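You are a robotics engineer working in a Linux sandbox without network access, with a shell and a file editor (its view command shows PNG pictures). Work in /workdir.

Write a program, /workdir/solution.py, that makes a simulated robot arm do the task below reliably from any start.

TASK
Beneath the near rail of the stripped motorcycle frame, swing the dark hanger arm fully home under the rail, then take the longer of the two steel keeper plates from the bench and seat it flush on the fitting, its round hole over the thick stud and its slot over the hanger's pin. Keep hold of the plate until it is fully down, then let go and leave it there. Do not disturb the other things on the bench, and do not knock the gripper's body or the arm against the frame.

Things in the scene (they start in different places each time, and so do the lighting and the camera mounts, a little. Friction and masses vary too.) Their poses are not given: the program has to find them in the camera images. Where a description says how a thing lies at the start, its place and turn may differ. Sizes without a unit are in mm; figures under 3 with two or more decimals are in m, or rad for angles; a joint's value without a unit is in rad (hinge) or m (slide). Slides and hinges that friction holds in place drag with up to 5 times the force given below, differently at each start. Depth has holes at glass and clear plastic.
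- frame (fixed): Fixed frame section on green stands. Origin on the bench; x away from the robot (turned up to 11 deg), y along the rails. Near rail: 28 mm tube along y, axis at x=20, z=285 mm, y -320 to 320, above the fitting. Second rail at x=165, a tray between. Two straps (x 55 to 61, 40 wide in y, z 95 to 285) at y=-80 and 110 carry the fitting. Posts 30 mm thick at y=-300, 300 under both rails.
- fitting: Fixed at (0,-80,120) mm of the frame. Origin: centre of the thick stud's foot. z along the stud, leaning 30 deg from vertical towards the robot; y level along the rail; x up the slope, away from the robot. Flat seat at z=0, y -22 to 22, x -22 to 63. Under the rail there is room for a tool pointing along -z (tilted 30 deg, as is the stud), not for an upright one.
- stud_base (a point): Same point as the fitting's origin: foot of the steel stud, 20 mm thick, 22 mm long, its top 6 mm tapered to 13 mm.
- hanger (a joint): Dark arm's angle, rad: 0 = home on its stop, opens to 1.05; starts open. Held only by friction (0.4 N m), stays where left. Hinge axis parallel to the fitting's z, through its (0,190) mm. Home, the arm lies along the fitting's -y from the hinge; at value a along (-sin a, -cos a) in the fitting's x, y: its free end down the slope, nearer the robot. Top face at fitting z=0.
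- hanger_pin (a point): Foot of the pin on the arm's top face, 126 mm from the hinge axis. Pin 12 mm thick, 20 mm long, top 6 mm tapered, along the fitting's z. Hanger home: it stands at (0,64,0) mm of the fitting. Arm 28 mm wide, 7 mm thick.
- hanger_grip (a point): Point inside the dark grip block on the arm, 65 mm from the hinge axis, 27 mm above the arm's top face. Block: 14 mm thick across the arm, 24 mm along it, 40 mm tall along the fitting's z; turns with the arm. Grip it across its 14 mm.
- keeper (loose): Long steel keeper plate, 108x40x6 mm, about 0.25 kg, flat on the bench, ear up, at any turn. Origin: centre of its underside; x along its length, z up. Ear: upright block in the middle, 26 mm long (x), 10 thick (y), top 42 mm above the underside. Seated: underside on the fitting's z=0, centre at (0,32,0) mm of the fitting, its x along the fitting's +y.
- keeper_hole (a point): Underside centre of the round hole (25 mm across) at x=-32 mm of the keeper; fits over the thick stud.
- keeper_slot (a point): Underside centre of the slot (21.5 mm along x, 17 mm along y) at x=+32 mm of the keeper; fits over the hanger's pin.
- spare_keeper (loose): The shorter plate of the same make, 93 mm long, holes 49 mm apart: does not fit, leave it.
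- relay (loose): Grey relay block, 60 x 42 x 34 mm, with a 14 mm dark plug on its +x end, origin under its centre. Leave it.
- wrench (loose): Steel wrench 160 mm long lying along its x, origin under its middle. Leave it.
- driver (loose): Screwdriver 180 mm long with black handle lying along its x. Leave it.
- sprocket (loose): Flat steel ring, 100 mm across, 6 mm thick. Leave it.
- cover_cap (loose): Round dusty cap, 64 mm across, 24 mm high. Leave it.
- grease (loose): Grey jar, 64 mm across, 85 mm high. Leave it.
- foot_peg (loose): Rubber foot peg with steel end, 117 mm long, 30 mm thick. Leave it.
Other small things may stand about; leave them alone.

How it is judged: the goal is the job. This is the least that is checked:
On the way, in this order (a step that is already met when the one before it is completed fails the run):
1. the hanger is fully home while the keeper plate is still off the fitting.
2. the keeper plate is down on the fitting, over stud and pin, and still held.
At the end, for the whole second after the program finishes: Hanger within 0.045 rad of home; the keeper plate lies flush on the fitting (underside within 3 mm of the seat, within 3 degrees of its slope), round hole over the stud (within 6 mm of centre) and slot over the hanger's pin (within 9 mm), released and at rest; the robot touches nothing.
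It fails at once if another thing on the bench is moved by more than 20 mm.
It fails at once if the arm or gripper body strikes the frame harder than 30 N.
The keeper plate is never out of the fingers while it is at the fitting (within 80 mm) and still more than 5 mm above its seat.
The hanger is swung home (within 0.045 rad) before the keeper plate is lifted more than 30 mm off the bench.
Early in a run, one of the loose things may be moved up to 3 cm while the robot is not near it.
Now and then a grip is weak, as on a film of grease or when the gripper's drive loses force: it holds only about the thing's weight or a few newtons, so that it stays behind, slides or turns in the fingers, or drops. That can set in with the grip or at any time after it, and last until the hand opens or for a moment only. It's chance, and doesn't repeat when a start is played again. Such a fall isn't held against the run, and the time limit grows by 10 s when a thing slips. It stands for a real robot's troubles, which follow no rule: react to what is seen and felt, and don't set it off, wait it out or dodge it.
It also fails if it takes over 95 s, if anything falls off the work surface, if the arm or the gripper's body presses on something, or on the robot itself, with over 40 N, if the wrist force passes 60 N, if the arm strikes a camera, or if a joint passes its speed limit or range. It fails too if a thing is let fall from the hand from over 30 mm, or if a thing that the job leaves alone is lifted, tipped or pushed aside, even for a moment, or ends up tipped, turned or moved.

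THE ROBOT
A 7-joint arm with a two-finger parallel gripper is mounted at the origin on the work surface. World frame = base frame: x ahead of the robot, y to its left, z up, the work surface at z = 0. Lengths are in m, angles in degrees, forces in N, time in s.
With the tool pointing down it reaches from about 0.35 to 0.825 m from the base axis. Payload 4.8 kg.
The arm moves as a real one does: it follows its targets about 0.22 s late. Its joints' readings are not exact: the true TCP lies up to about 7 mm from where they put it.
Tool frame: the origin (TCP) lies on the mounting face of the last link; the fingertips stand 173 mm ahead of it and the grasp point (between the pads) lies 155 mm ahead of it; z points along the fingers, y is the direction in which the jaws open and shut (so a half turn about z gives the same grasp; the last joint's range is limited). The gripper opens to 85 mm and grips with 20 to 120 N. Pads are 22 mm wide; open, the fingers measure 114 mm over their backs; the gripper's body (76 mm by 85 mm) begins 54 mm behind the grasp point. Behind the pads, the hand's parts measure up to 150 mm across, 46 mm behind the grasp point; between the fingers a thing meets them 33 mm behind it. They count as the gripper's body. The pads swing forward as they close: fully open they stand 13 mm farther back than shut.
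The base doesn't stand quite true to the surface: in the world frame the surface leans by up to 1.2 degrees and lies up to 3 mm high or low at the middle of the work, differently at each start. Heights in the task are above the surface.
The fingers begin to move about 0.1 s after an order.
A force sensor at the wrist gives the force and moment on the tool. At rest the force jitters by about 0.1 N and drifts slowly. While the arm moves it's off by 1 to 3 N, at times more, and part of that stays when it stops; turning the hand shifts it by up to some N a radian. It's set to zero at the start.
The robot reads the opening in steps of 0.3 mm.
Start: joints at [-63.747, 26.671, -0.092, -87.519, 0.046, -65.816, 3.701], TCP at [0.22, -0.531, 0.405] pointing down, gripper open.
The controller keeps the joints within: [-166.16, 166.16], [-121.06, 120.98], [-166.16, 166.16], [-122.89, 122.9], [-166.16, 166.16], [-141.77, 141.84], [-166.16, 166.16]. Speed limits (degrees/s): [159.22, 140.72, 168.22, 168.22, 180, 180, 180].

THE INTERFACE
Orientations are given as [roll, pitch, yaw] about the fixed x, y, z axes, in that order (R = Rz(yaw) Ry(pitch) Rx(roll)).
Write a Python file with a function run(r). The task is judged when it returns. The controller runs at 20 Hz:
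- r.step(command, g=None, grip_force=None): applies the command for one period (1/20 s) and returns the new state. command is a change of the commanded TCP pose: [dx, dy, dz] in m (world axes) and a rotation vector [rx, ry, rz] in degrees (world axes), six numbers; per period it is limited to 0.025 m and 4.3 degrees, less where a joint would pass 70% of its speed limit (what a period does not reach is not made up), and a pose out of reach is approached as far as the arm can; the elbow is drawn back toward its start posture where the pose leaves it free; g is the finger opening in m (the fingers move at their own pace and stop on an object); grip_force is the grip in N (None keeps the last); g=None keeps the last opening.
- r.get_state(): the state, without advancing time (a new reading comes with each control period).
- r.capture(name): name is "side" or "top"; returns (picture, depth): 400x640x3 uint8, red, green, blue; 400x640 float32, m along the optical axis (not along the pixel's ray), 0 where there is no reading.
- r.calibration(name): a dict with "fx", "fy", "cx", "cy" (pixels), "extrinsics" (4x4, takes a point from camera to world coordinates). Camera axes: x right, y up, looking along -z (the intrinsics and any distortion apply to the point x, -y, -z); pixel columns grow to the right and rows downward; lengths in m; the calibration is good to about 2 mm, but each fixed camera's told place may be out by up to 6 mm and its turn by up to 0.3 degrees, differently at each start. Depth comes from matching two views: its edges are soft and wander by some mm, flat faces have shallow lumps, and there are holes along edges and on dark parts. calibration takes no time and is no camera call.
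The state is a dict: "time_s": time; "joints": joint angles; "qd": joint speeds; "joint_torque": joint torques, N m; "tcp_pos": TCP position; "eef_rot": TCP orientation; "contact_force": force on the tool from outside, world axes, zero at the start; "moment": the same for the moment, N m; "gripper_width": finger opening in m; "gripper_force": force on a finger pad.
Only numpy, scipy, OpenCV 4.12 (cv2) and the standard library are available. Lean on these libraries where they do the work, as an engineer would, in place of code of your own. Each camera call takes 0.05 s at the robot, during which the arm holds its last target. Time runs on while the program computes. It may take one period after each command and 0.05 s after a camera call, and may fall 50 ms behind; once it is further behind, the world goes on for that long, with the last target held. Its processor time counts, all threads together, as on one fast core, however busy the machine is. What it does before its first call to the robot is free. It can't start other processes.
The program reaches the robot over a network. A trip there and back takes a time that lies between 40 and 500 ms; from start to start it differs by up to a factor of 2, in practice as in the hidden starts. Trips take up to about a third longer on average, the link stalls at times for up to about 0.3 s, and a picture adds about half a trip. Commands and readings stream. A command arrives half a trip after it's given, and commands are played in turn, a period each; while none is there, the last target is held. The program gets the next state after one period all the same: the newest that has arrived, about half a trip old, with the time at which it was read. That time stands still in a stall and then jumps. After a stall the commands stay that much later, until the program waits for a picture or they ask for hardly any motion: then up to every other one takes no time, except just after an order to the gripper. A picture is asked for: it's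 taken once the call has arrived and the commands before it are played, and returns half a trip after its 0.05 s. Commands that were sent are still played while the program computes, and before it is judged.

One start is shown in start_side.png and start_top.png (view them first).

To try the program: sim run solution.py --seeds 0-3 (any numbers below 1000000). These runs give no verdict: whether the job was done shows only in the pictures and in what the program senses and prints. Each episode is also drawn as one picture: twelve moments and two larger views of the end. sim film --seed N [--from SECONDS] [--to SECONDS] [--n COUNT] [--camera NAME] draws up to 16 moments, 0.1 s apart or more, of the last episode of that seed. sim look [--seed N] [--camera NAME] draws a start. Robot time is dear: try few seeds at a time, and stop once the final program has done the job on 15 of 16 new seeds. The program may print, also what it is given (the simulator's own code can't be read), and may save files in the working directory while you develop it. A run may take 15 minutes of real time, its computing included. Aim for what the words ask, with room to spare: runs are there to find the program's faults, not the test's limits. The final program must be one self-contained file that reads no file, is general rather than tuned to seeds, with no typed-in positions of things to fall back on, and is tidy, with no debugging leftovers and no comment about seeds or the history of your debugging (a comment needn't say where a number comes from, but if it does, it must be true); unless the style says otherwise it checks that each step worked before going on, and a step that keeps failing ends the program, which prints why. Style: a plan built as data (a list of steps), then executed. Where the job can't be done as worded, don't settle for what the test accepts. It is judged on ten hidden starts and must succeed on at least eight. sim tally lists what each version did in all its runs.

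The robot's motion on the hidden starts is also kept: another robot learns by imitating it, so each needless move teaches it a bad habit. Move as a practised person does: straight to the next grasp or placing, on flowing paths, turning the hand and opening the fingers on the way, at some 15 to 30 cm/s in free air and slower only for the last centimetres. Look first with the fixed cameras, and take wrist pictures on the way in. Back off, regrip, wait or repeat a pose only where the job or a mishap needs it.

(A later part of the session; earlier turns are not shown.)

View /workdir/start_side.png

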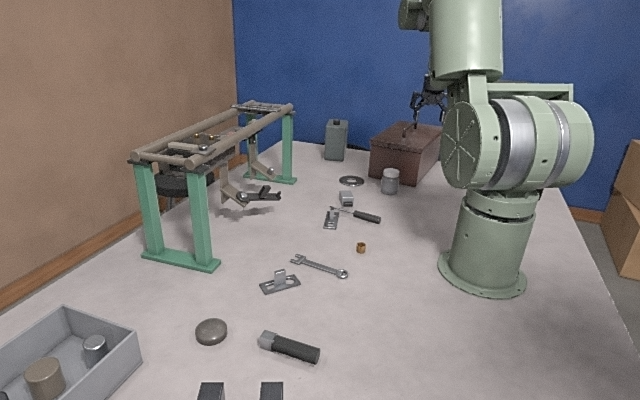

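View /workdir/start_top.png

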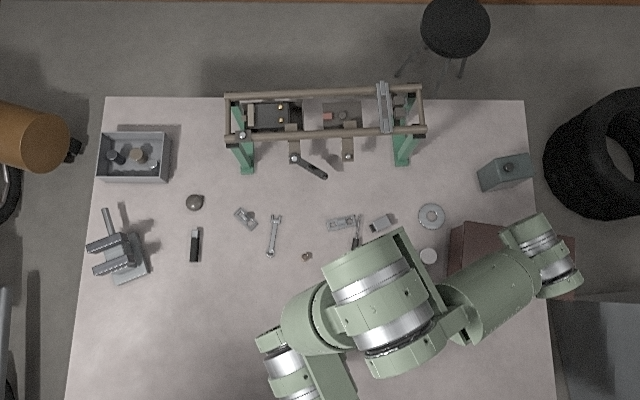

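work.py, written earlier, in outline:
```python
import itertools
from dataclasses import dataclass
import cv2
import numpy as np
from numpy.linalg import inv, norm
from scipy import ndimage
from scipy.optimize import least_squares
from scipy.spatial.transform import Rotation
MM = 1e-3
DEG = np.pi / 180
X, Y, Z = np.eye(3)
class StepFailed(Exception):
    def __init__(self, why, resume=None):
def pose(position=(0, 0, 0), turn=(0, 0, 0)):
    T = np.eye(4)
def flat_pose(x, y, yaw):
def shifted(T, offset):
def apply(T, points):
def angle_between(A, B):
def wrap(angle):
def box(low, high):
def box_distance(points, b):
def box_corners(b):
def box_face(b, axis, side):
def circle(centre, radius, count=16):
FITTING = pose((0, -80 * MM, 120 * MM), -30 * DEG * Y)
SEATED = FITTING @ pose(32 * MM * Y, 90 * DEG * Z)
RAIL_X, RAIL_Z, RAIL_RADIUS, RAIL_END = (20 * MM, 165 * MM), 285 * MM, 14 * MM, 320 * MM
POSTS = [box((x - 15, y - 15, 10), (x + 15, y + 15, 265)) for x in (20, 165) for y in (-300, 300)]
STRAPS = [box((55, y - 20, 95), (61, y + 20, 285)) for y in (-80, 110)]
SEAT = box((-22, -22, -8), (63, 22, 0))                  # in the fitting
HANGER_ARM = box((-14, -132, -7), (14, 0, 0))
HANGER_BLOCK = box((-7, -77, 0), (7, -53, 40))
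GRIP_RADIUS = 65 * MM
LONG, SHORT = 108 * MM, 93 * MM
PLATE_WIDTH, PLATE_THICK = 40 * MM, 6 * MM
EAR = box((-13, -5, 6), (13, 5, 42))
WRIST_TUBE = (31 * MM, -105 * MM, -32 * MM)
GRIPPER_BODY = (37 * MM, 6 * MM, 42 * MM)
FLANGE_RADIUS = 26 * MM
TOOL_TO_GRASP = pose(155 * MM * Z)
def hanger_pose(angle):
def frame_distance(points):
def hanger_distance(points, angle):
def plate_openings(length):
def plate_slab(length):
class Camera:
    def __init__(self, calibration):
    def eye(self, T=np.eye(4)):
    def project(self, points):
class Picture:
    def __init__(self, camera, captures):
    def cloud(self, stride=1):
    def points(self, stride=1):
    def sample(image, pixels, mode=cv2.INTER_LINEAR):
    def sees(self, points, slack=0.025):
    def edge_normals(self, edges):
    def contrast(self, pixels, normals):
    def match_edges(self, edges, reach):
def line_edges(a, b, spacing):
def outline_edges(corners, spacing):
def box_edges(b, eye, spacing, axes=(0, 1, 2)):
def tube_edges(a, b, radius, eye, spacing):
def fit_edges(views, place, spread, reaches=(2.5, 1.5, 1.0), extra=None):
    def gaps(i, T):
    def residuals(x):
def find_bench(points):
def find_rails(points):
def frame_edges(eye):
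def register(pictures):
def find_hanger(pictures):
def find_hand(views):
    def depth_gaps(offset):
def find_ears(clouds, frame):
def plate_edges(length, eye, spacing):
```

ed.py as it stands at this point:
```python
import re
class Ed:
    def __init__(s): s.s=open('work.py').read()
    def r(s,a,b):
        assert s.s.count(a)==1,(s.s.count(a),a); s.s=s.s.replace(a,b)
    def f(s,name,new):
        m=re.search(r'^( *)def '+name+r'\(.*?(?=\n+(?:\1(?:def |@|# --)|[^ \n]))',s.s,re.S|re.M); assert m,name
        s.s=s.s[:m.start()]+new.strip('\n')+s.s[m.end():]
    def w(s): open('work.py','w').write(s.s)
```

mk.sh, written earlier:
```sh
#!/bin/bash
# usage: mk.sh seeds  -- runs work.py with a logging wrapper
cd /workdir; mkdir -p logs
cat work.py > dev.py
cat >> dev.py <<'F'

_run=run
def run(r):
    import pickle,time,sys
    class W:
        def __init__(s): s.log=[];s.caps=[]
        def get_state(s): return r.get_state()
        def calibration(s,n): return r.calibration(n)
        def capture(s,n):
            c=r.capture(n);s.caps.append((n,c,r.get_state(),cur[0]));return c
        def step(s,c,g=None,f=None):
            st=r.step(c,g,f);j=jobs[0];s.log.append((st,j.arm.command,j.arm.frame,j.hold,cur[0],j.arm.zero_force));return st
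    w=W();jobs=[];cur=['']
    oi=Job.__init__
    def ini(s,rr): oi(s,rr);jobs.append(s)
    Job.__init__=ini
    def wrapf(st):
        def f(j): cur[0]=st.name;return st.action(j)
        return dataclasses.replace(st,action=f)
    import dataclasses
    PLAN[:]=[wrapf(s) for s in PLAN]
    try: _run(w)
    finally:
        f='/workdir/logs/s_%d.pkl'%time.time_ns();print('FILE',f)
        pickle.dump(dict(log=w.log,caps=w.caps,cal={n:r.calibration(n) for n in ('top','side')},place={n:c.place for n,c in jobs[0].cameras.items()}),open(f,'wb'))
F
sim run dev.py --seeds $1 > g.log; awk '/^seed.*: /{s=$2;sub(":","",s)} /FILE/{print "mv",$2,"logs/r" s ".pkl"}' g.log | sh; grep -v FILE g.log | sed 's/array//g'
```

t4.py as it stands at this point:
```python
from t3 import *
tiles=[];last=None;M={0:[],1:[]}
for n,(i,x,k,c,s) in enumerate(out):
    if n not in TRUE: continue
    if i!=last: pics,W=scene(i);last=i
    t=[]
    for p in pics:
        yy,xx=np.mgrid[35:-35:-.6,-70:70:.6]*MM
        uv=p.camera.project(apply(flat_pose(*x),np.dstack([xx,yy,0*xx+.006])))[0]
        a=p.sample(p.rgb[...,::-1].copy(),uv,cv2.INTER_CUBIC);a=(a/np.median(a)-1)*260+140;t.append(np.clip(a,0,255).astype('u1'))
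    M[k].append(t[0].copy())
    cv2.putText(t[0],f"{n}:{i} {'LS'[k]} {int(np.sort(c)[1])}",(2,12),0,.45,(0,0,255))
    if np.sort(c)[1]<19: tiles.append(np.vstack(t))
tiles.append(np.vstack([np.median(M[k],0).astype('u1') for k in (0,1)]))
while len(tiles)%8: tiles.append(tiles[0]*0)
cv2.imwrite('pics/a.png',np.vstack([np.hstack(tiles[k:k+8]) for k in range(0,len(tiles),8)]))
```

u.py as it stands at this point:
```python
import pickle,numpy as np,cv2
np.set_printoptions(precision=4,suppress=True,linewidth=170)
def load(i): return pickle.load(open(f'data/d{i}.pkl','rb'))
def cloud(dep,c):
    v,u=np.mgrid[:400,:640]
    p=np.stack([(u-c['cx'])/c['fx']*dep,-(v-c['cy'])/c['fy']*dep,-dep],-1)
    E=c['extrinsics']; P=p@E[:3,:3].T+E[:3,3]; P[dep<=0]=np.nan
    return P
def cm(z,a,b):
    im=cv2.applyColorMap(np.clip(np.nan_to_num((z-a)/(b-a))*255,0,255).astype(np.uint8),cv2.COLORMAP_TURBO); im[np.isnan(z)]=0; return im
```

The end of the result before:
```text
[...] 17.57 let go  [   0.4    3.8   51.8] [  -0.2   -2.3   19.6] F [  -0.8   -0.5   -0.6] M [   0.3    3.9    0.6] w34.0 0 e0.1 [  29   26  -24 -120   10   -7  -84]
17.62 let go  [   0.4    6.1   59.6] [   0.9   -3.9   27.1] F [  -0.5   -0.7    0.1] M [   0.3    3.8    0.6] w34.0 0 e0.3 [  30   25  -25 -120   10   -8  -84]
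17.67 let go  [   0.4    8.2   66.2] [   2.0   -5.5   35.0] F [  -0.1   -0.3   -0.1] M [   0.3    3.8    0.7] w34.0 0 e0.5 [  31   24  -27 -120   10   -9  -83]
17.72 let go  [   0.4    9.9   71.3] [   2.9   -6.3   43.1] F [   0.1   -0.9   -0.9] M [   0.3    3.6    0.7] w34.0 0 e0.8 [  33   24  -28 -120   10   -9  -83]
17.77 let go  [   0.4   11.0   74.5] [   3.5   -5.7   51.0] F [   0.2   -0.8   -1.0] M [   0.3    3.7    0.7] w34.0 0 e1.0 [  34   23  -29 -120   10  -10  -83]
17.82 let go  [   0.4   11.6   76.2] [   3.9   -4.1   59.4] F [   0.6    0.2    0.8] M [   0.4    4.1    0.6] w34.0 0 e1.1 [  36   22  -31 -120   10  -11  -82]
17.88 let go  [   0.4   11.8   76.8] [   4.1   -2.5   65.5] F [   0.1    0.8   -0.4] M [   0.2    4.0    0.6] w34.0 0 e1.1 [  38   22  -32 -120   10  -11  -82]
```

```bash
cd /workdir; cat > sh.py <<'E'
import sys,pickle
from work import *
def pics(seed):
    d=pickle.load(open(f'logs/r{seed}.pkl','rb'));out=[]
    for n,c,s,name in d['caps']:
        cam=Camera(d['cal'][n]);cam.place=d['place'][n];out.append((name,n,Picture(cam,[c]),s))
    return d,out
if __name__=='__main__':
    d,P=pics(sys.argv[1]);rows={'top':[],'side':[]}
    for name,n,p,s in P[1:2]+P[3:]:
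        u,v=p.camera.project(np.array([-.08,0.02,.09]))[0].round();w=110 if n=='top' else 160
        a=cv2.getRectSubPix(p.rgb[...,::-1].copy(),(w,w),(u+.5,v+.5));a=cv2.resize(a*150/np.percentile(a,70),(480,480),interpolation=cv2.INTER_CUBIC).clip(0,255).astype('u1')
        cv2.putText(a,name,(2,14),0,.5,(0,0,255));rows[n].append(a)
    cv2.imwrite('pics/a.png',np.vstack([np.hstack(r[:1]+r[2:5]) for r in rows.values()]))
E
python3 sh.py 23; python3 - <<'E'
import pickle,numpy as np
np.set_printoptions(linewidth=200,formatter={'float':lambda v:f'{v:7.2f}'})
d=pickle.load(open('/workdir/logs/r23.pkl','rb'))
for s,*_ in d['log'][::2]:
    if 12.5<s['time_s']<16: print(round(s['time_s'],2),s['joints'],s['joint_torque'][:4])
E
```

View /workdir/pics/a.png

```text
12.54 [  37.31   22.11  -28.12 -121.66    3.51  -12.13  -71.22] [ -55.69   -0.11   10.50    5.36]
12.65 [  36.24   22.31  -28.28 -121.67    4.38  -10.20  -73.72] [ -41.46    8.38   16.83   26.71]
12.75 [  34.69   22.80  -27.74 -121.66    4.86   -9.15  -75.14] [ -24.82   22.31   18.66   52.30]
12.78 [  34.15   23.04  -27.42 -121.60    4.99   -8.92  -75.48] [ -17.43   12.41   11.89   54.68]
12.78 [  34.15   23.04  -27.42 -121.60    4.99   -8.92  -75.48] [ -17.43   12.41   11.89   54.68]
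13.04 [  31.72   24.81  -25.84 -120.59    5.49   -8.12  -76.76] [  -9.44  -71.26    1.51   38.46]
13.62 [  31.44   24.90  -25.65 -120.42    5.83   -7.98  -77.21] [ -20.93  -79.23    4.76   42.83]
13.72 [  31.41   24.90  -25.64 -120.42    5.85   -7.98  -77.28] [ -27.02  -87.56    6.44   41.92]
13.82 [  31.14   24.87  -25.49 -120.42    5.89   -7.94  -77.68] [ -36.08 -103.85    9.14   35.29]
13.92 [  30.58   24.74  -25.19 -120.42    5.93   -7.88  -78.33] [ -28.71 -102.47    6.56   25.05]
14.03 [  29.80   24.49  -24.79 -120.42    6.00   -7.82  -79.13] [ -12.19  -85.42    1.98   12.53]
14.12 [  29.37   24.30  -24.60 -120.42    6.08   -7.78  -79.60] [ -15.29  -71.46    4.72    2.52]
14.22 [  29.06   24.25  -24.43 -120.42    6.22   -7.66  -80.02] [ -21.66  -59.91    7.55   -7.20]
14.32 [  28.74   24.25  -24.17 -120.60    6.46   -7.44  -80.43] [ -21.13  -24.28    5.33   -2.64]
14.43 [  28.46   24.30  -23.93 -120.79    6.73   -7.21  -80.78] [ -19.71   -4.42    4.44   -0.53]
14.52 [  28.25   24.49  -23.77 -120.89    6.99   -7.00  -81.07] [ -19.46  -11.61    4.84   -1.24]
14.62 [  28.07   24.79  -23.63 -120.95    7.24   -6.79  -81.36] [ -20.10  -27.80    5.04   -1.85]
14.72 [  27.91   25.10  -23.49 -120.98    7.48   -6.61  -81.60] [ -20.61  -37.00    5.08   -1.57]
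14.82 [  27.77   25.27  -23.37 -120.99    7.64   -6.48  -81.78] [ -20.81  -34.58    4.99   -0.37]
14.92 [  27.64   25.37  -23.26 -120.99    7.77   -6.38  -81.91] [ -20.93  -28.29    5.10    3.55]
15.02 [  27.50   25.46  -23.14 -120.99    7.89   -6.31  -82.03] [ -21.07  -23.33    5.13   11.10]
15.12 [  27.37   25.57  -23.02 -120.99    8.00   -6.24  -82.16] [ -21.32  -22.53    5.02   22.14]
15.22 [  27.23   25.72  -22.89 -120.98    8.10   -6.08  -82.28] [ -24.04  -20.33    4.20   37.02]
15.32 [  27.10   25.86  -22.75 -120.89    8.20   -6.00  -82.38] [ -24.45  -17.80    4.10   34.17]
15.43 [  26.94   26.02  -22.62 -120.76    8.31   -6.00  -82.47] [ -21.38  -23.74    3.05   33.37]
15.52 [  26.82   26.17  -22.53 -120.68    8.40   -5.94  -82.56] [ -24.01  -21.98    5.31   35.27]
15.62 [  26.63   26.35  -22.36 -120.60    8.52   -5.84  -82.68] [ -23.87  -20.29    5.61   36.44]
15.72 [  26.40   26.55  -22.16 -120.51    8.63   -5.74  -82.80] [ -22.67  -21.99    5.14   37.27]
15.82 [  26.16   26.76  -21.96 -120.41    8.74   -5.65  -82.93] [ -21.83  -23.90    5.06   41.57]
15.93 [  25.89   27.03  -21.73 -120.21    8.86   -5.60  -83.08] [ -19.53  -31.73    4.33   43.19]
```

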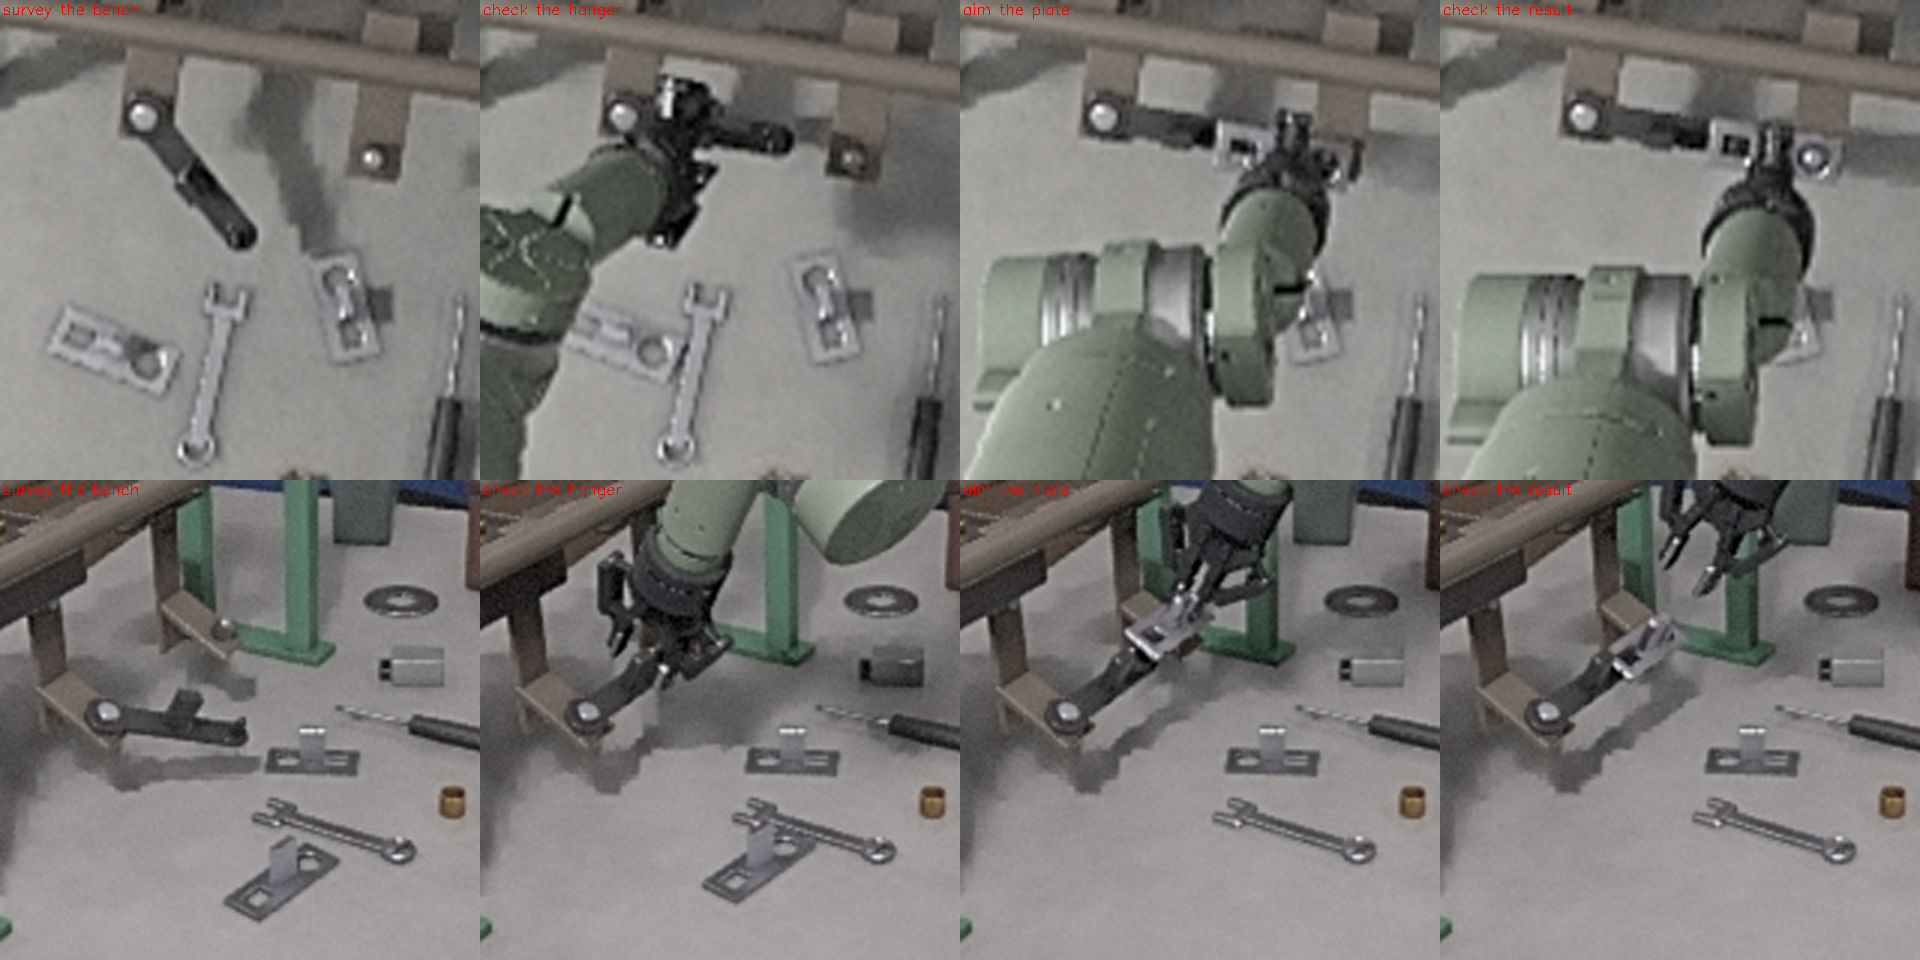

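```bash
cd /workdir; cp logs/r23.pkl logs/r1023.pkl; cat > t7.py <<'E'
from sh import *
np.set_printoptions(precision=1,suppress=True)
d,P=pics(1023);ps=[p for name,n,p,s in P if name=='check the hanger'];fr=d['log'][-1][2]
U=np.array([1e3,1e3,1/DEG])
for ear in find_ears([p.cloud() for p in ps],fr):
    print(ear*1e3,[(g*U,round(s,2)) for g,s in (scan_outline(q,ear) for q in (ps,ps[:1],ps[1:]))])
    g,s=scan_outline(ps,ear)
    for p in ps:
        pa=PlatePatch(p,g)
        if pa.visible>.3: j=judge_plate(pa,g);print('     ',pa.visible,j.place*U,j.long,j.heading)
E
python3 t7.py
cp work.py work_keep.py; python3 - <<'E'
from ed import *
e=Ed()
e.f('grip_plate','''
    def grip_plate(self):
        a=self.arm;a.close(0.0,20)
        for f in (20,):
          for g in (9.0,9.3,9.5,9.7,9.9,10.1,10.3,9.9,9.7,9.5,9.3):
            o=[]
            for k in range(7): a.step(None,g*MM,f);o.append(round(a.state['gripper_force'],1))
            print(f,g,round(a.width()/MM,2),o)
        raise SystemExit
''')
e.w()
E
./mk.sh 30-31; cp work_keep.py work.py
```

```text
[ 20.9 282.9] [(array([ 29.9, 276.9, 150. ]), np.float64(0.42)), (array([ 32.9, 279.9, 114. ]), np.float64(0.41)), (array([ 29.9, 276.9, 150. ]), np.float64(0.36))]
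      0.8875739644970414 [ 29.9 276.9 150. ] -2.365818585007304 1.109405310143302
      1.0 [ 30.8 279.3 148.7] -1.7024746405984956 -1.0253389585683976
[   7.4 -283.4] [(array([   1.4, -298.4,   90. ]), np.float64(0.39)), (array([   4.4, -298.4,   90. ]), np.float64(0.28)), (array([  19.4, -298.4,  120. ]), np.float64(0.47))]
      0.8910891089108911 [   1.1 -297.7   91. ] -5.913408237378491 -3.432600934985203
      1.0 [   4.6 -299.1   94.8] -18.875337239239684 -4.283572920347126
[-112.   -73.2] [(array([-112. ,  -64.2,   18. ]), np.float64(0.45)), (array([-115. ,  -76.2,   24. ]), np.float64(0.35)), (array([-112. ,  -64.2,   18. ]), np.float64(0.55))]
      1.0 [-111.   -66.2   22.8] -31.584156491214173 1.6790978161384373
      1.0 [-112.   -64.8   22.3] -208.35691712282858 -7.665967131085949
[-162.3   96.4] [(array([-174.3,   87.4,   78. ]), np.float64(0.45)), (array([-168.3,   90.4,   78. ]), np.float64(0.38)), (array([-168.3,  108.4,   72. ]), np.float64(0.48))]
      0.8532608695652174 [-172.1   88.6   81.5] -13.034455849878213 6.9645138659175245
      1.0 [-171.5   93.2   79.5] 73.10231855809405 9.757824901760387
[-247.2  343.9] [(array([-259.2,  334.9,    0. ]), np.float64(0.44)), (array([-253.2,  340.9,    0. ]), np.float64(0.37)), (array([-259.2,  334.9,  174. ]), np.float64(0.49))]
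      0.3776978417266187 [-258.3  335.1    1.4] -2.064649317772222 -2.038009320323056
      1.0 [-259.2  336.5    0. ] 0.4262193761794606 -26.147197858905656
[-181.5 -499.2] [(array([-190.5, -514.2,   36. ]), np.float64(0.37)), (array([-172.5, -511.2,   42. ]), np.float64(0.28)), (array([-190.5, -514.2,   48. ]), np.float64(0.45))]
      0.9126559714795008 [-190.6 -509.2   40.5] -3.131112640674985 1.920793633304271
      1.0 [-187.  -519.1   48.8] 12.610779120205592 2.8233841346057886
seed 30: stopped at 16.00 s: the program stopped with an error, or used up its computing time (16.0 s, 0.73 s of it while the program computed)
  peaks (forces smoothed over 0.04 s; joint_speed as a share of its limit): {'wrist_N': 28.23, 'joint_speed': 0.48}
  printed:
    [0.00] survey the bench
    frame [ 0.623 -0.025  0.   ] hanger 0.856
    plates [(([-132.3, -131.1,  151.5]), 143, -3), (([-168.9,  259. ,  155.3]), -388, 40)]
    [0.97] reach the hanger
    [4.52] grip the hanger
    hand [ 3.3  5.1 -0.9] 0.91
    [5.36] swing the hanger home
    [7.97] check the hanger
    hand [ 1.1 -0.4 -0.3] 0.81
    hanger 0.017
    plates [(([-115.6, -119.6,  151.1]), 274, -17), (([-168.7,  259.2,  155.2]), -547, 62)]
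    [8.53] reach the plate
    grasp 0 0.0 0.0 0.014
    [11.68] grip the plate
    20 9.0 9.52 [25.0, 25.0, 25.0, 25.0, 25.0, 25.0, 25.0]
    20 9.3 9.52 [25.0, 25.0, 25.0, 25.0, 25.0, 25.0, 25.0]
    20 9.5 9.52 [25.0, 25.0, 25.0, 24.1, 24.1, 24.1, 24.1]
    20 9.7 9.86 [24.1, 24.1, 24.1, 14.7, 14.3, 14.3, 14.3]
    20 9.9 9.86 [14.3, 14.3, 14.3, 5.0, 4.6, 4.5, 4.5]
    20 10.1 10.2 [4.5, 4.5, 4.5, 0.0, 0.0, 0.0, 0.0]
    20 10.3 10.2 [0.0, 0.0, 0.0, 0.0, 0.0, 0.0, 0.0]
    20 9.9 9.86 [0.0, 0.0, 0.0, 2.5, 2.6, 2.6, 2.6]
    20 9.7 9.86 [2.6, 2.6, 2.6, 7.7, 7.7, 7.8, 7.8]
    20 9.5 9.86 [7.8, 7.8, 7.8, 13.0, 12.9, 13.0, 13.0]
    20 9.3 9.52 [13.0, 13.0, 13.0, 18.2, 18.1, 18.1, 18.2]
seed 31: stopped at 17.27 s: the program stopped with an error, or used up its computing time (17.27 s, 0.78 s of it while the program computed)
  peaks (forces smoothed over 0.04 s; joint_speed as a share of its limit): {'wrist_N': 21.22, 'joint_speed': 0.35}
  printed:
    [0.00] survey the bench
    frame [ 0.661 -0.039  0.005] hanger 0.795
    plates [(([-189.2,  -80.4,  155.3]), 98, 20), (([-211.5, -202.5,   60.7]), -100, 26)]
    [1.06] reach the hanger
    [4.62] grip the hanger
    hand [6.4 3.6 0.7] 0.83
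    [5.56] swing the hanger home
    [8.55] check the hanger
    hand [ 0.2 -0.5  0.5] 0.91
    hanger 0.01
    plates [(([-213.6, -196.8,   63.5]), -112, 29), (([-205.1,  -72.7,  155. ]), 205, 40)]
    [9.53] reach the plate
    grasp 1 0.0 0.0 0.014
    [12.78] grip the plate
    20 9.0 9.52 [24.1, 24.1, 24.1, 24.1, 23.6, 23.7, 24.7]
    20 9.3 9.52 [24.7, 24.1, 24.1, 24.1, 24.1, 24.1, 24.1]
    20 9.5 9.52 [24.1, 24.1, 24.1, 24.1, 24.1, 24.1, 24.1]
    20 9.7 9.86 [24.1, 24.1, 24.1, 24.1, 24.1, 24.1, 15.3]
    20 9.9 9.86 [15.4, 15.3, 15.2, 15.2, 15.2, 15.2, 5.5]
    20 10.1 10.2 [5.5, 5.4, 5.3, 5.3, 5.3, 5.3, 0.0]
    20 10.3 10.2 [0.0, 0.1, 0.1, 0.0, 0.0, 0.0, 0.0]
    20 9.9 9.86 [0.0, 0.0, 0.0, 0.0, 0.0, 0.0, 3.1]
    20 9.7 9.86 [3.0, 3.0, 3.0, 3.1, 3.1, 3.1, 8.2]
    20 9.5 9.86 [8.1, 8.2, 8.2, 8.2, 8.3, 8.3, 13.6]
    20 9.3 9.86 [13.5, 13.6, 13.6, 13.6, 13.7, 13.7, 19.0]
seed 30 drawn, picture: /workdir/pics/film_46_30.png
seed 31 drawn, picture: /workdir/pics/film_46_31.png
2 run
```

```bash
cd /workdir; python3 - <<'E'
from ed import *
e=Ed()
e.f('scan_outline','''
def silhouette(length, T, eye):
    """Edges of a plate at pose T: its sides' feet where they face the eye, else their tops, and its ear."""
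    edges = outline_edges(box_face(plate_slab(length), 2, 1), 9 * MM)
    along = edges[:, 1, :2] - edges[:, 0, :2]
    outward = along[:, ::-1] * [1, -1]
    outward *= np.sign(np.sum(outward * edges[:, 0, :2], 1, keepdims=True))
    edges[outward @ apply(inv(T), eye)[:2] > 0, :, 2] = 0
    return apply(T, np.vstack([edges, EAR_EDGES]))


def scan_outline(pictures, ear):
    """The (x, y, yaw) near an ear at which a plate's outline shows best, and how well."""
    moves = np.mgrid[-4:5, -5:6, 0:1].reshape(3, -1).T * 3 * MM
    yaws = np.arange(0, 180, 6) * DEG
    options = []
    for length in (LONG, SHORT):
        sets = [np.array([silhouette(length, flat_pose(*ear, yaw), p.camera.eye()) for yaw in yaws]) for p in pictures]
        scores = outline_scores(pictures, sets, moves, 0.06) - 0.02 * (norm(moves, axis=1) / 0.012) ** 2
        i, j = np.unravel_index(scores.argmax(), scores.shape)
        options.append((scores[i, j], *(ear + moves[j, :2]), yaws[i]))
    best = max(options)
    return np.array(best[1:]), best[0]
'''.replace('def silhouette','def silhouette',1))
e.r("def silhouette(","EAR_EDGES = np.vstack([outline_edges(box_face(EAR, 2, 1), 9 * MM)]\n                      + [line_edges(c - 24 * MM * Z, c, 12 * MM) for c in box_face(EAR, 2, 1)])\n\n\ndef silhouette(")
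e.f('fit','''
    def fit(self, length, guess, rounds=4):
        def residuals(step):
            return np.r_[self.residuals(length, guess + step * self.UNIT), step / 5]

        def jacobian(step):
            here = residuals(step)
            return np.stack([residuals(step + e) - here for e in np.eye(3)], 1)

        result = least_squares(residuals, np.zeros(3), jacobian, loss="soft_l1", max_nfev=rounds, x_scale=6, ftol=2e-3)
        return guess + result.x * self.UNIT
''')
e.w()
E
cat > t8.py <<'E'
from work import *
import pickle,time,multiprocessing as mp
np.set_printoptions(precision=1,suppress=True,linewidth=200)
U=np.array([1e3,1e3,1/DEG])
def one(i):
    d=pickle.load(open(f'data/d{i}.pkl','rb'));out=[]
    cams=[Camera(d[n+'_cal']) for n in ('top','side')]
    pics=[Picture(c,d[n][:2]) for c,n in zip(cams,('top','side'))];W=register(pics);a=find_hanger(pics)
    t=time.process_time();P=find_plates(pics,W,a);t=time.process_time()-t
    one=[Picture(c,d[n][:1]) for c,n in zip(cams,('top','side'))]
    S=[find_plates([p],W,a) for p in one]
    for p in P:
        r=[]
        for s in S:
            m=[q for q in s if norm(q.place[:2]-p.place[:2])<.03]
            if m: e=(m[0].place-p.place)*U;e[2]=(e[2]+90)%180-90;r.append(e)
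            else: r.append(np.full(3,np.nan))
        out.append((i,p.place*U,p.long,p.heading,r,t))
    return out
if __name__=='__main__':
    R=sum(mp.Pool(4).map(one,range(40)),[])
    for i,x,l,h,r,t in R:
        if not (np.abs(r)<3.5).all() or abs(l)<45 or (l>0 and abs(h)<12): print(i,x,round(l),round(h),r[0],r[1])
    E=np.array([r[4] for r in R]);print(len(R),np.nanmean(E,0),np.nanstd(E,0),np.mean([r[5] for r in R]))
E
export OMP_NUM_THREADS=1 OPENBLAS_NUM_THREADS=1; python3 t8.py; python3 t7.py | sed 's/np.float64//g;s/array//g'
```

```text
0 [-124.1 -234.1  128.2] -126 -4 [nan nan nan] [ 0.   1.5 -0.6]
3 [-147.6 -305.   123.3] 65 -11 [-0.9 -0.9 -2.9] [-1.4  4.6 -0.6]
4 [-207.2   78.6  133.2] 215 47 [-1.6 -3.5 -0.4] [-0.6  2.9 -1.5]
5 [-96.3 -19.3 160. ] -266 -23 [-3.7 -6.4 -0.8] [-0.1  1.2 -2.4]
5 [-196.2 -371.2   82.2] 13 2 [nan nan nan] [-0.1  1.   0.1]
9 [-178.3 -123.3   88.4] -189 21 [-0.4 -4.9 -0.3] [ 1.3 -0.6  2.4]
10 [-193.7 -205.5   54.9] -158 30 [ 1.4 -4.  11.2] [0.3 1.1 0.3]
11 [-168.   416.2    6.3] 306 -66 [-4.5 -8.1 -0.2] [-0.8  2.2 -1.2]
12 [  44.1 -485.7  138.8] 6 10 [ 1.8 -1.5  0.6] [ 0.2  3.5 -1.3]
14 [-116.4 -105.1  146.8] 67 -10 [-0.2 -0.5  0.9] [-1.2  1.5 -1.9]
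14 [-106.1  376.3   51.1] -559 24 [ 0.9 -0.5  0. ] [-0.9  3.5  0.1]
15 [ -32.5 -210.7  173.3] 62 -10 [-1.3  0.4  1.4] [nan nan nan]
16 [-184.5 -205.3   60.1] -89 5 [-1.  -0.5 -5.3] [0.5 3.2 3.1]
17 [-249.1  153.9   17.3] -363 6 [ 0.3  0.4 -0.6] [-2.   7.5 -1. ]
17 [-259.1  -46.1   92.2] 63 22 [ 0.  -3.9  1.2] [-0.3  2.3  1.4]
18 [-159.   154.5   25.3] 173 36 [0.1 0.1 5.8] [-0.4  2.8 -0.7]
18 [-361.2  259.8  152.3] -489 47 [-3.8 -3.9  5.6] [ 0.9  1.9 -1.4]
19 [-139.9   29.6  122.4] 102 -10 [-1.3  2.4  0.9] [1.1 0.  0.4]
20 [-155.9  -16.9  104.8] -263 -4 [ 0.3 -2.5 -0.2] [nan nan nan]
20 [-235.4 -353.4   47.8] 37 6 [nan nan nan] [0.2 0.1 0. ]
21 [-149.8   74.2  162.7] 160 38 [-0.6 -4.4 -0.4] [-0.3  3.1 -1.6]
21 [-259.9 -310.7  164.3] -209 8 [  0.1 -10.8  -3.4] [-0.5  2.1 -2.4]
26 [-326.8 -298.8  171. ] -217 -17 [-2.7 -9.   5.1] [ 0.5 -0.7  1.7]
29 [-14.7  97.8  23.7] 115 -41 [0.8 0.3 5.1] [-0.   5.2  0.9]
30 [-132.7 -131.1  151.4] 145 -8 [-0.3 -0.2  0. ] [ 1.2  1.2 -0.3]
31 [-188.4  -77.6  155. ] 89 20 [-0.9 -3.7  0.8] [-0.6  4.5 -1.3]
31 [-211.5 -202.7   60.9] -100 32 [-0.2 -1.5 -0.9] [0.7 4.2 0.1]
33 [-200.5   33.1   45.6] -322 -3 [ 6.3 -2.9  3.1] [ 0.8  0.2 -0.6]
33 [-248.3 -297.7   77.9] 27 -2 [nan nan nan] [ 0.1 -1.1 -0.7]
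35 [-170.1    4.2  102. ] 98 28 [-0.  -0.8 -0. ] [-0.1  4.3 -0.6]
36 [-94.3 117.3 106.9] 89 -29 [-0.5 -0.  -0.8] [ 0.5  4.3 -0.3]
37 [-142.2  -88.4   58.1] 92 -21 [-0.1 -0.5 -0.1] [ 1.1  5.9 -0.1]
39 [-194.8  246.6   95. ] -553 -6 [ 0.3  0.5 -0. ] [-2.1  4.  -0. ]
80 [[-0.2 -1.3  0.3]
 [-0.   1.9 -0.1]] [[1.4 2.3 2.1]
 [0.9 1.7 1.1]] 0.60292040275
[ 20.9 282.9] [(([ 17.9, 279.9, 138. ]), (0.36)), (([ 23.9, 288.9, 144. ]), (0.41)), (([ 23.9, 273.9, 138. ]), (0.3))]
      0.9459459459459459 [ 18.4 280.1 139.5] -14.461770830862235 -9.321465540966244
      1.0 [ 20.  283.6 137. ] 20.134503105435442 -2.8585096309376468
[   7.4 -283.4] [(([   4.4, -283.4,   90. ]), (0.37)), (([   7.4, -280.4,  144. ]), (0.31)), (([  -1.6, -289.4,  108. ]), (0.41))]
      0.8629629629629629 [   5.3 -284.6   93.3] -5.075979391511311 -1.9657046991278833
      1.0 [   7.4 -282.4   94.2] -17.757670584332175 -3.4268114929532203
[-112.   -73.2] [(([-109. ,  -73.2,   24. ]), (0.5)), (([-109. ,  -73.2,   24. ]), (0.43)), (([-112. ,  -70.2,   24. ]), (0.55))]
      1.0 [-109.7  -74.2   23.7] -117.23719207874927 -0.2176861625479205
      1.0 [-109.3  -72.2   23.5] -212.3382696163901 -1.0983627870903092
[-162.3   96.4] [(([-165.3,   99.4,   78. ]), (0.48)), (([-165.3,   99.4,   78. ]), (0.39)), (([-165.3,   96.4,   78. ]), (0.52))]
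      0.7430167597765364 [-165.4   97.7   78.2] 59.61649987658777 7.152925133202643
      1.0 [-164.7   99.    79.2] 131.45386066711677 31.23790216581267
[-247.2  343.9] [(([-259.2,  334.9,  174. ]), (0.35)), (([-244.2,  340.9,    0. ]), (0.43)), (([-259.2,  334.9,  174. ]), (0.36))]
      0.3464991023339318 [-261.4  336.6  181.2] 1.7202311279269509 -2.003136649325228
      1.0 [-259.   336.1  178. ] 3.1911957316885946 22.84246534560657
[-181.5 -499.2] [(([-181.5, -514.2,   36. ]), (0.31)), (([-172.5, -511.2,   30. ]), (0.31)), (([-190.5, -514.2,   30. ]), (0.33))]
      0.8345070422535211 [-180.9 -512.8   38.8] -0.6742337729131691 0.22791222521294685
      1.0 [-180.2 -515.6   43. ] -0.44610645031895046 1.0856005332871064
```

```bash
cd /workdir; python3 - <<'E'
from ed import *
e=Ed()
e.r('''    def draw(self, length, T):
        """The share of each face in each pixel, and terms for the light on the bevelled rim."""''','''    def draw(self, length, T, glints):
        """The share of each face in each pixel, and terms for the bevelled rim.

        `glints` lets the rim be lit from one side: that helps to tell shapes apart, but can hide a shift.
        """''')
e.r("return np.dstack([shares, *rim, np.hypot(*rim)])","return np.dstack([shares, np.hypot(*rim), *(rim if glints else ())])")
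e.r('''    def residuals(self, length, x):
        drawing = self.draw(length, flat_pose(*x))''','''    def residuals(self, length, x, glints=False):
        drawing = self.draw(length, flat_pose(*x), glints)''')
e.r("np.log1p(self.residuals(length, x) ** 2)","np.log1p(self.residuals(length, x, glints=True) ** 2)")
e.w()
E
export OMP_NUM_THREADS=1 OPENBLAS_NUM_THREADS=1; python3 t8.py
```

```text
0 [-124.1 -234.5  127.9] -128 2 [nan nan nan] [-0.1  1.8 -0.2]
3 [-147.2 -305.5  123.5] 58 -10 [-1.5  0.1 -2.4] [-2.6  5.  -1.1]
4 [-208.2   79.7  133. ] 163 46 [-0.4 -5.5  0.2] [ 0.1  1.9 -1.3]
5 [-96.  -20.3 159.3] -268 -22 [-6.  -7.5 -1.3] [-0.9  1.4 -1.8]
5 [-196.4 -371.7   82.4] 12 2 [nan nan nan] [-0.1  1.6 -0.3]
6 [ -4.5 179.7  90.2] 99 -12 [-0.3  1.3 -0.9] [ 0.1 -2.  -0.6]
10 [-194.2 -206.    54.5] -157 27 [ 3.2 -1.9 10.9] [0.4 1.4 0.8]
11 [-168.3  416.1    5.8] 310 -67 [-3.4 -7.9  0.5] [-0.5  2.4 -0.7]
12 [  44.7 -485.5  138.7] 17 6 [ 2.5 -2.   0.9] [-1.3  3.6 -1.3]
14 [-116.7 -105.   147.7] 64 -8 [ 0.1 -0.4 -0.2] [-0.6  1.7 -2. ]
15 [ -32.6 -210.3  173.9] 57 -12 [-0.3  0.1  0.8] [nan nan nan]
16 [-184.4 -204.7   60.5] -97 6 [-0.5 -0.2 -5.1] [0.5 2.5 3.5]
17 [-249.5  154.7   17.4] -355 6 [ 0.4 -0.5 -0.6] [-1.6  5.6 -0.7]
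18 [-158.9  155.    25.6] 168 34 [ 0.2 -0.1  5.9] [-0.5  1.7 -1.3]
18 [-359.8  259.9  151.3] -474 53 [-4.7 -4.5  7.4] [ 0.2  0.6 -0.2]
19 [-139.3   28.9  122.2] 81 -11 [-0.  -0.6  0.2] [ 0.2  1.4 -0.4]
20 [-155.9  -16.3  104.7] -234 -2 [-0.3  0.1  0.5] [nan nan nan]
20 [-235.2 -353.1   47.9] 46 7 [nan nan nan] [-0.1 -0.3  0. ]
21 [-150.1   74.5  162.7] 153 40 [-1.1 -4.4 -0.5] [ 0.4  2.  -1.8]
21 [-259.6 -311.1  163.8] -188 6 [ -0.6 -11.3  -5.6] [-1.5  2.8 -1.3]
24 [-106.   -96.9   90.4] 110 45 [1.4 0.2 0.7] [ 0.9 -5.   1.9]
26 [-326.6 -299.   171.2] -198 -20 [-0.5 -9.   5.5] [-0.  -0.7  1.6]
29 [-14.4  98.1  23.5] 108 -38 [0.5 0.2 5.7] [-0.3  3.8  1.6]
30 [-132.2 -130.6  151. ] 138 -9 [-0.2 -0.3 -0.1] [1.  0.5 0.1]
31 [-188.4  -79.8  155.1] 92 20 [-0.2  0.  -0. ] [-0.8  6.7 -1.9]
31 [-211.3 -202.9   60.7] -102 24 [-0.3 -1.5 -0.7] [0.4 4.  0.9]
33 [-200.4   33.2   45.4] -304 -3 [ 6.5 -3.8  3.7] [ 0.8 -0.1 -0.2]
33 [-248.6 -298.5   77.6] 38 -2 [nan nan nan] [ 0.1 -0.3 -0.4]
37 [-142.   -88.6   58.4] 96 -21 [ 0.2 -0.2  0.2] [ 1.   5.6 -0.3]
38 [-249.8  121.5   81.6] -142 53 [-2.   0.6  3.7] [1.1 1.7 2. ]
80 [[-0.2 -1.1  0.3]
 [-0.1  1.4 -0. ]] [[1.5 2.2 2.3]
 [0.8 1.8 1.1]] 0.6021529483750001
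```

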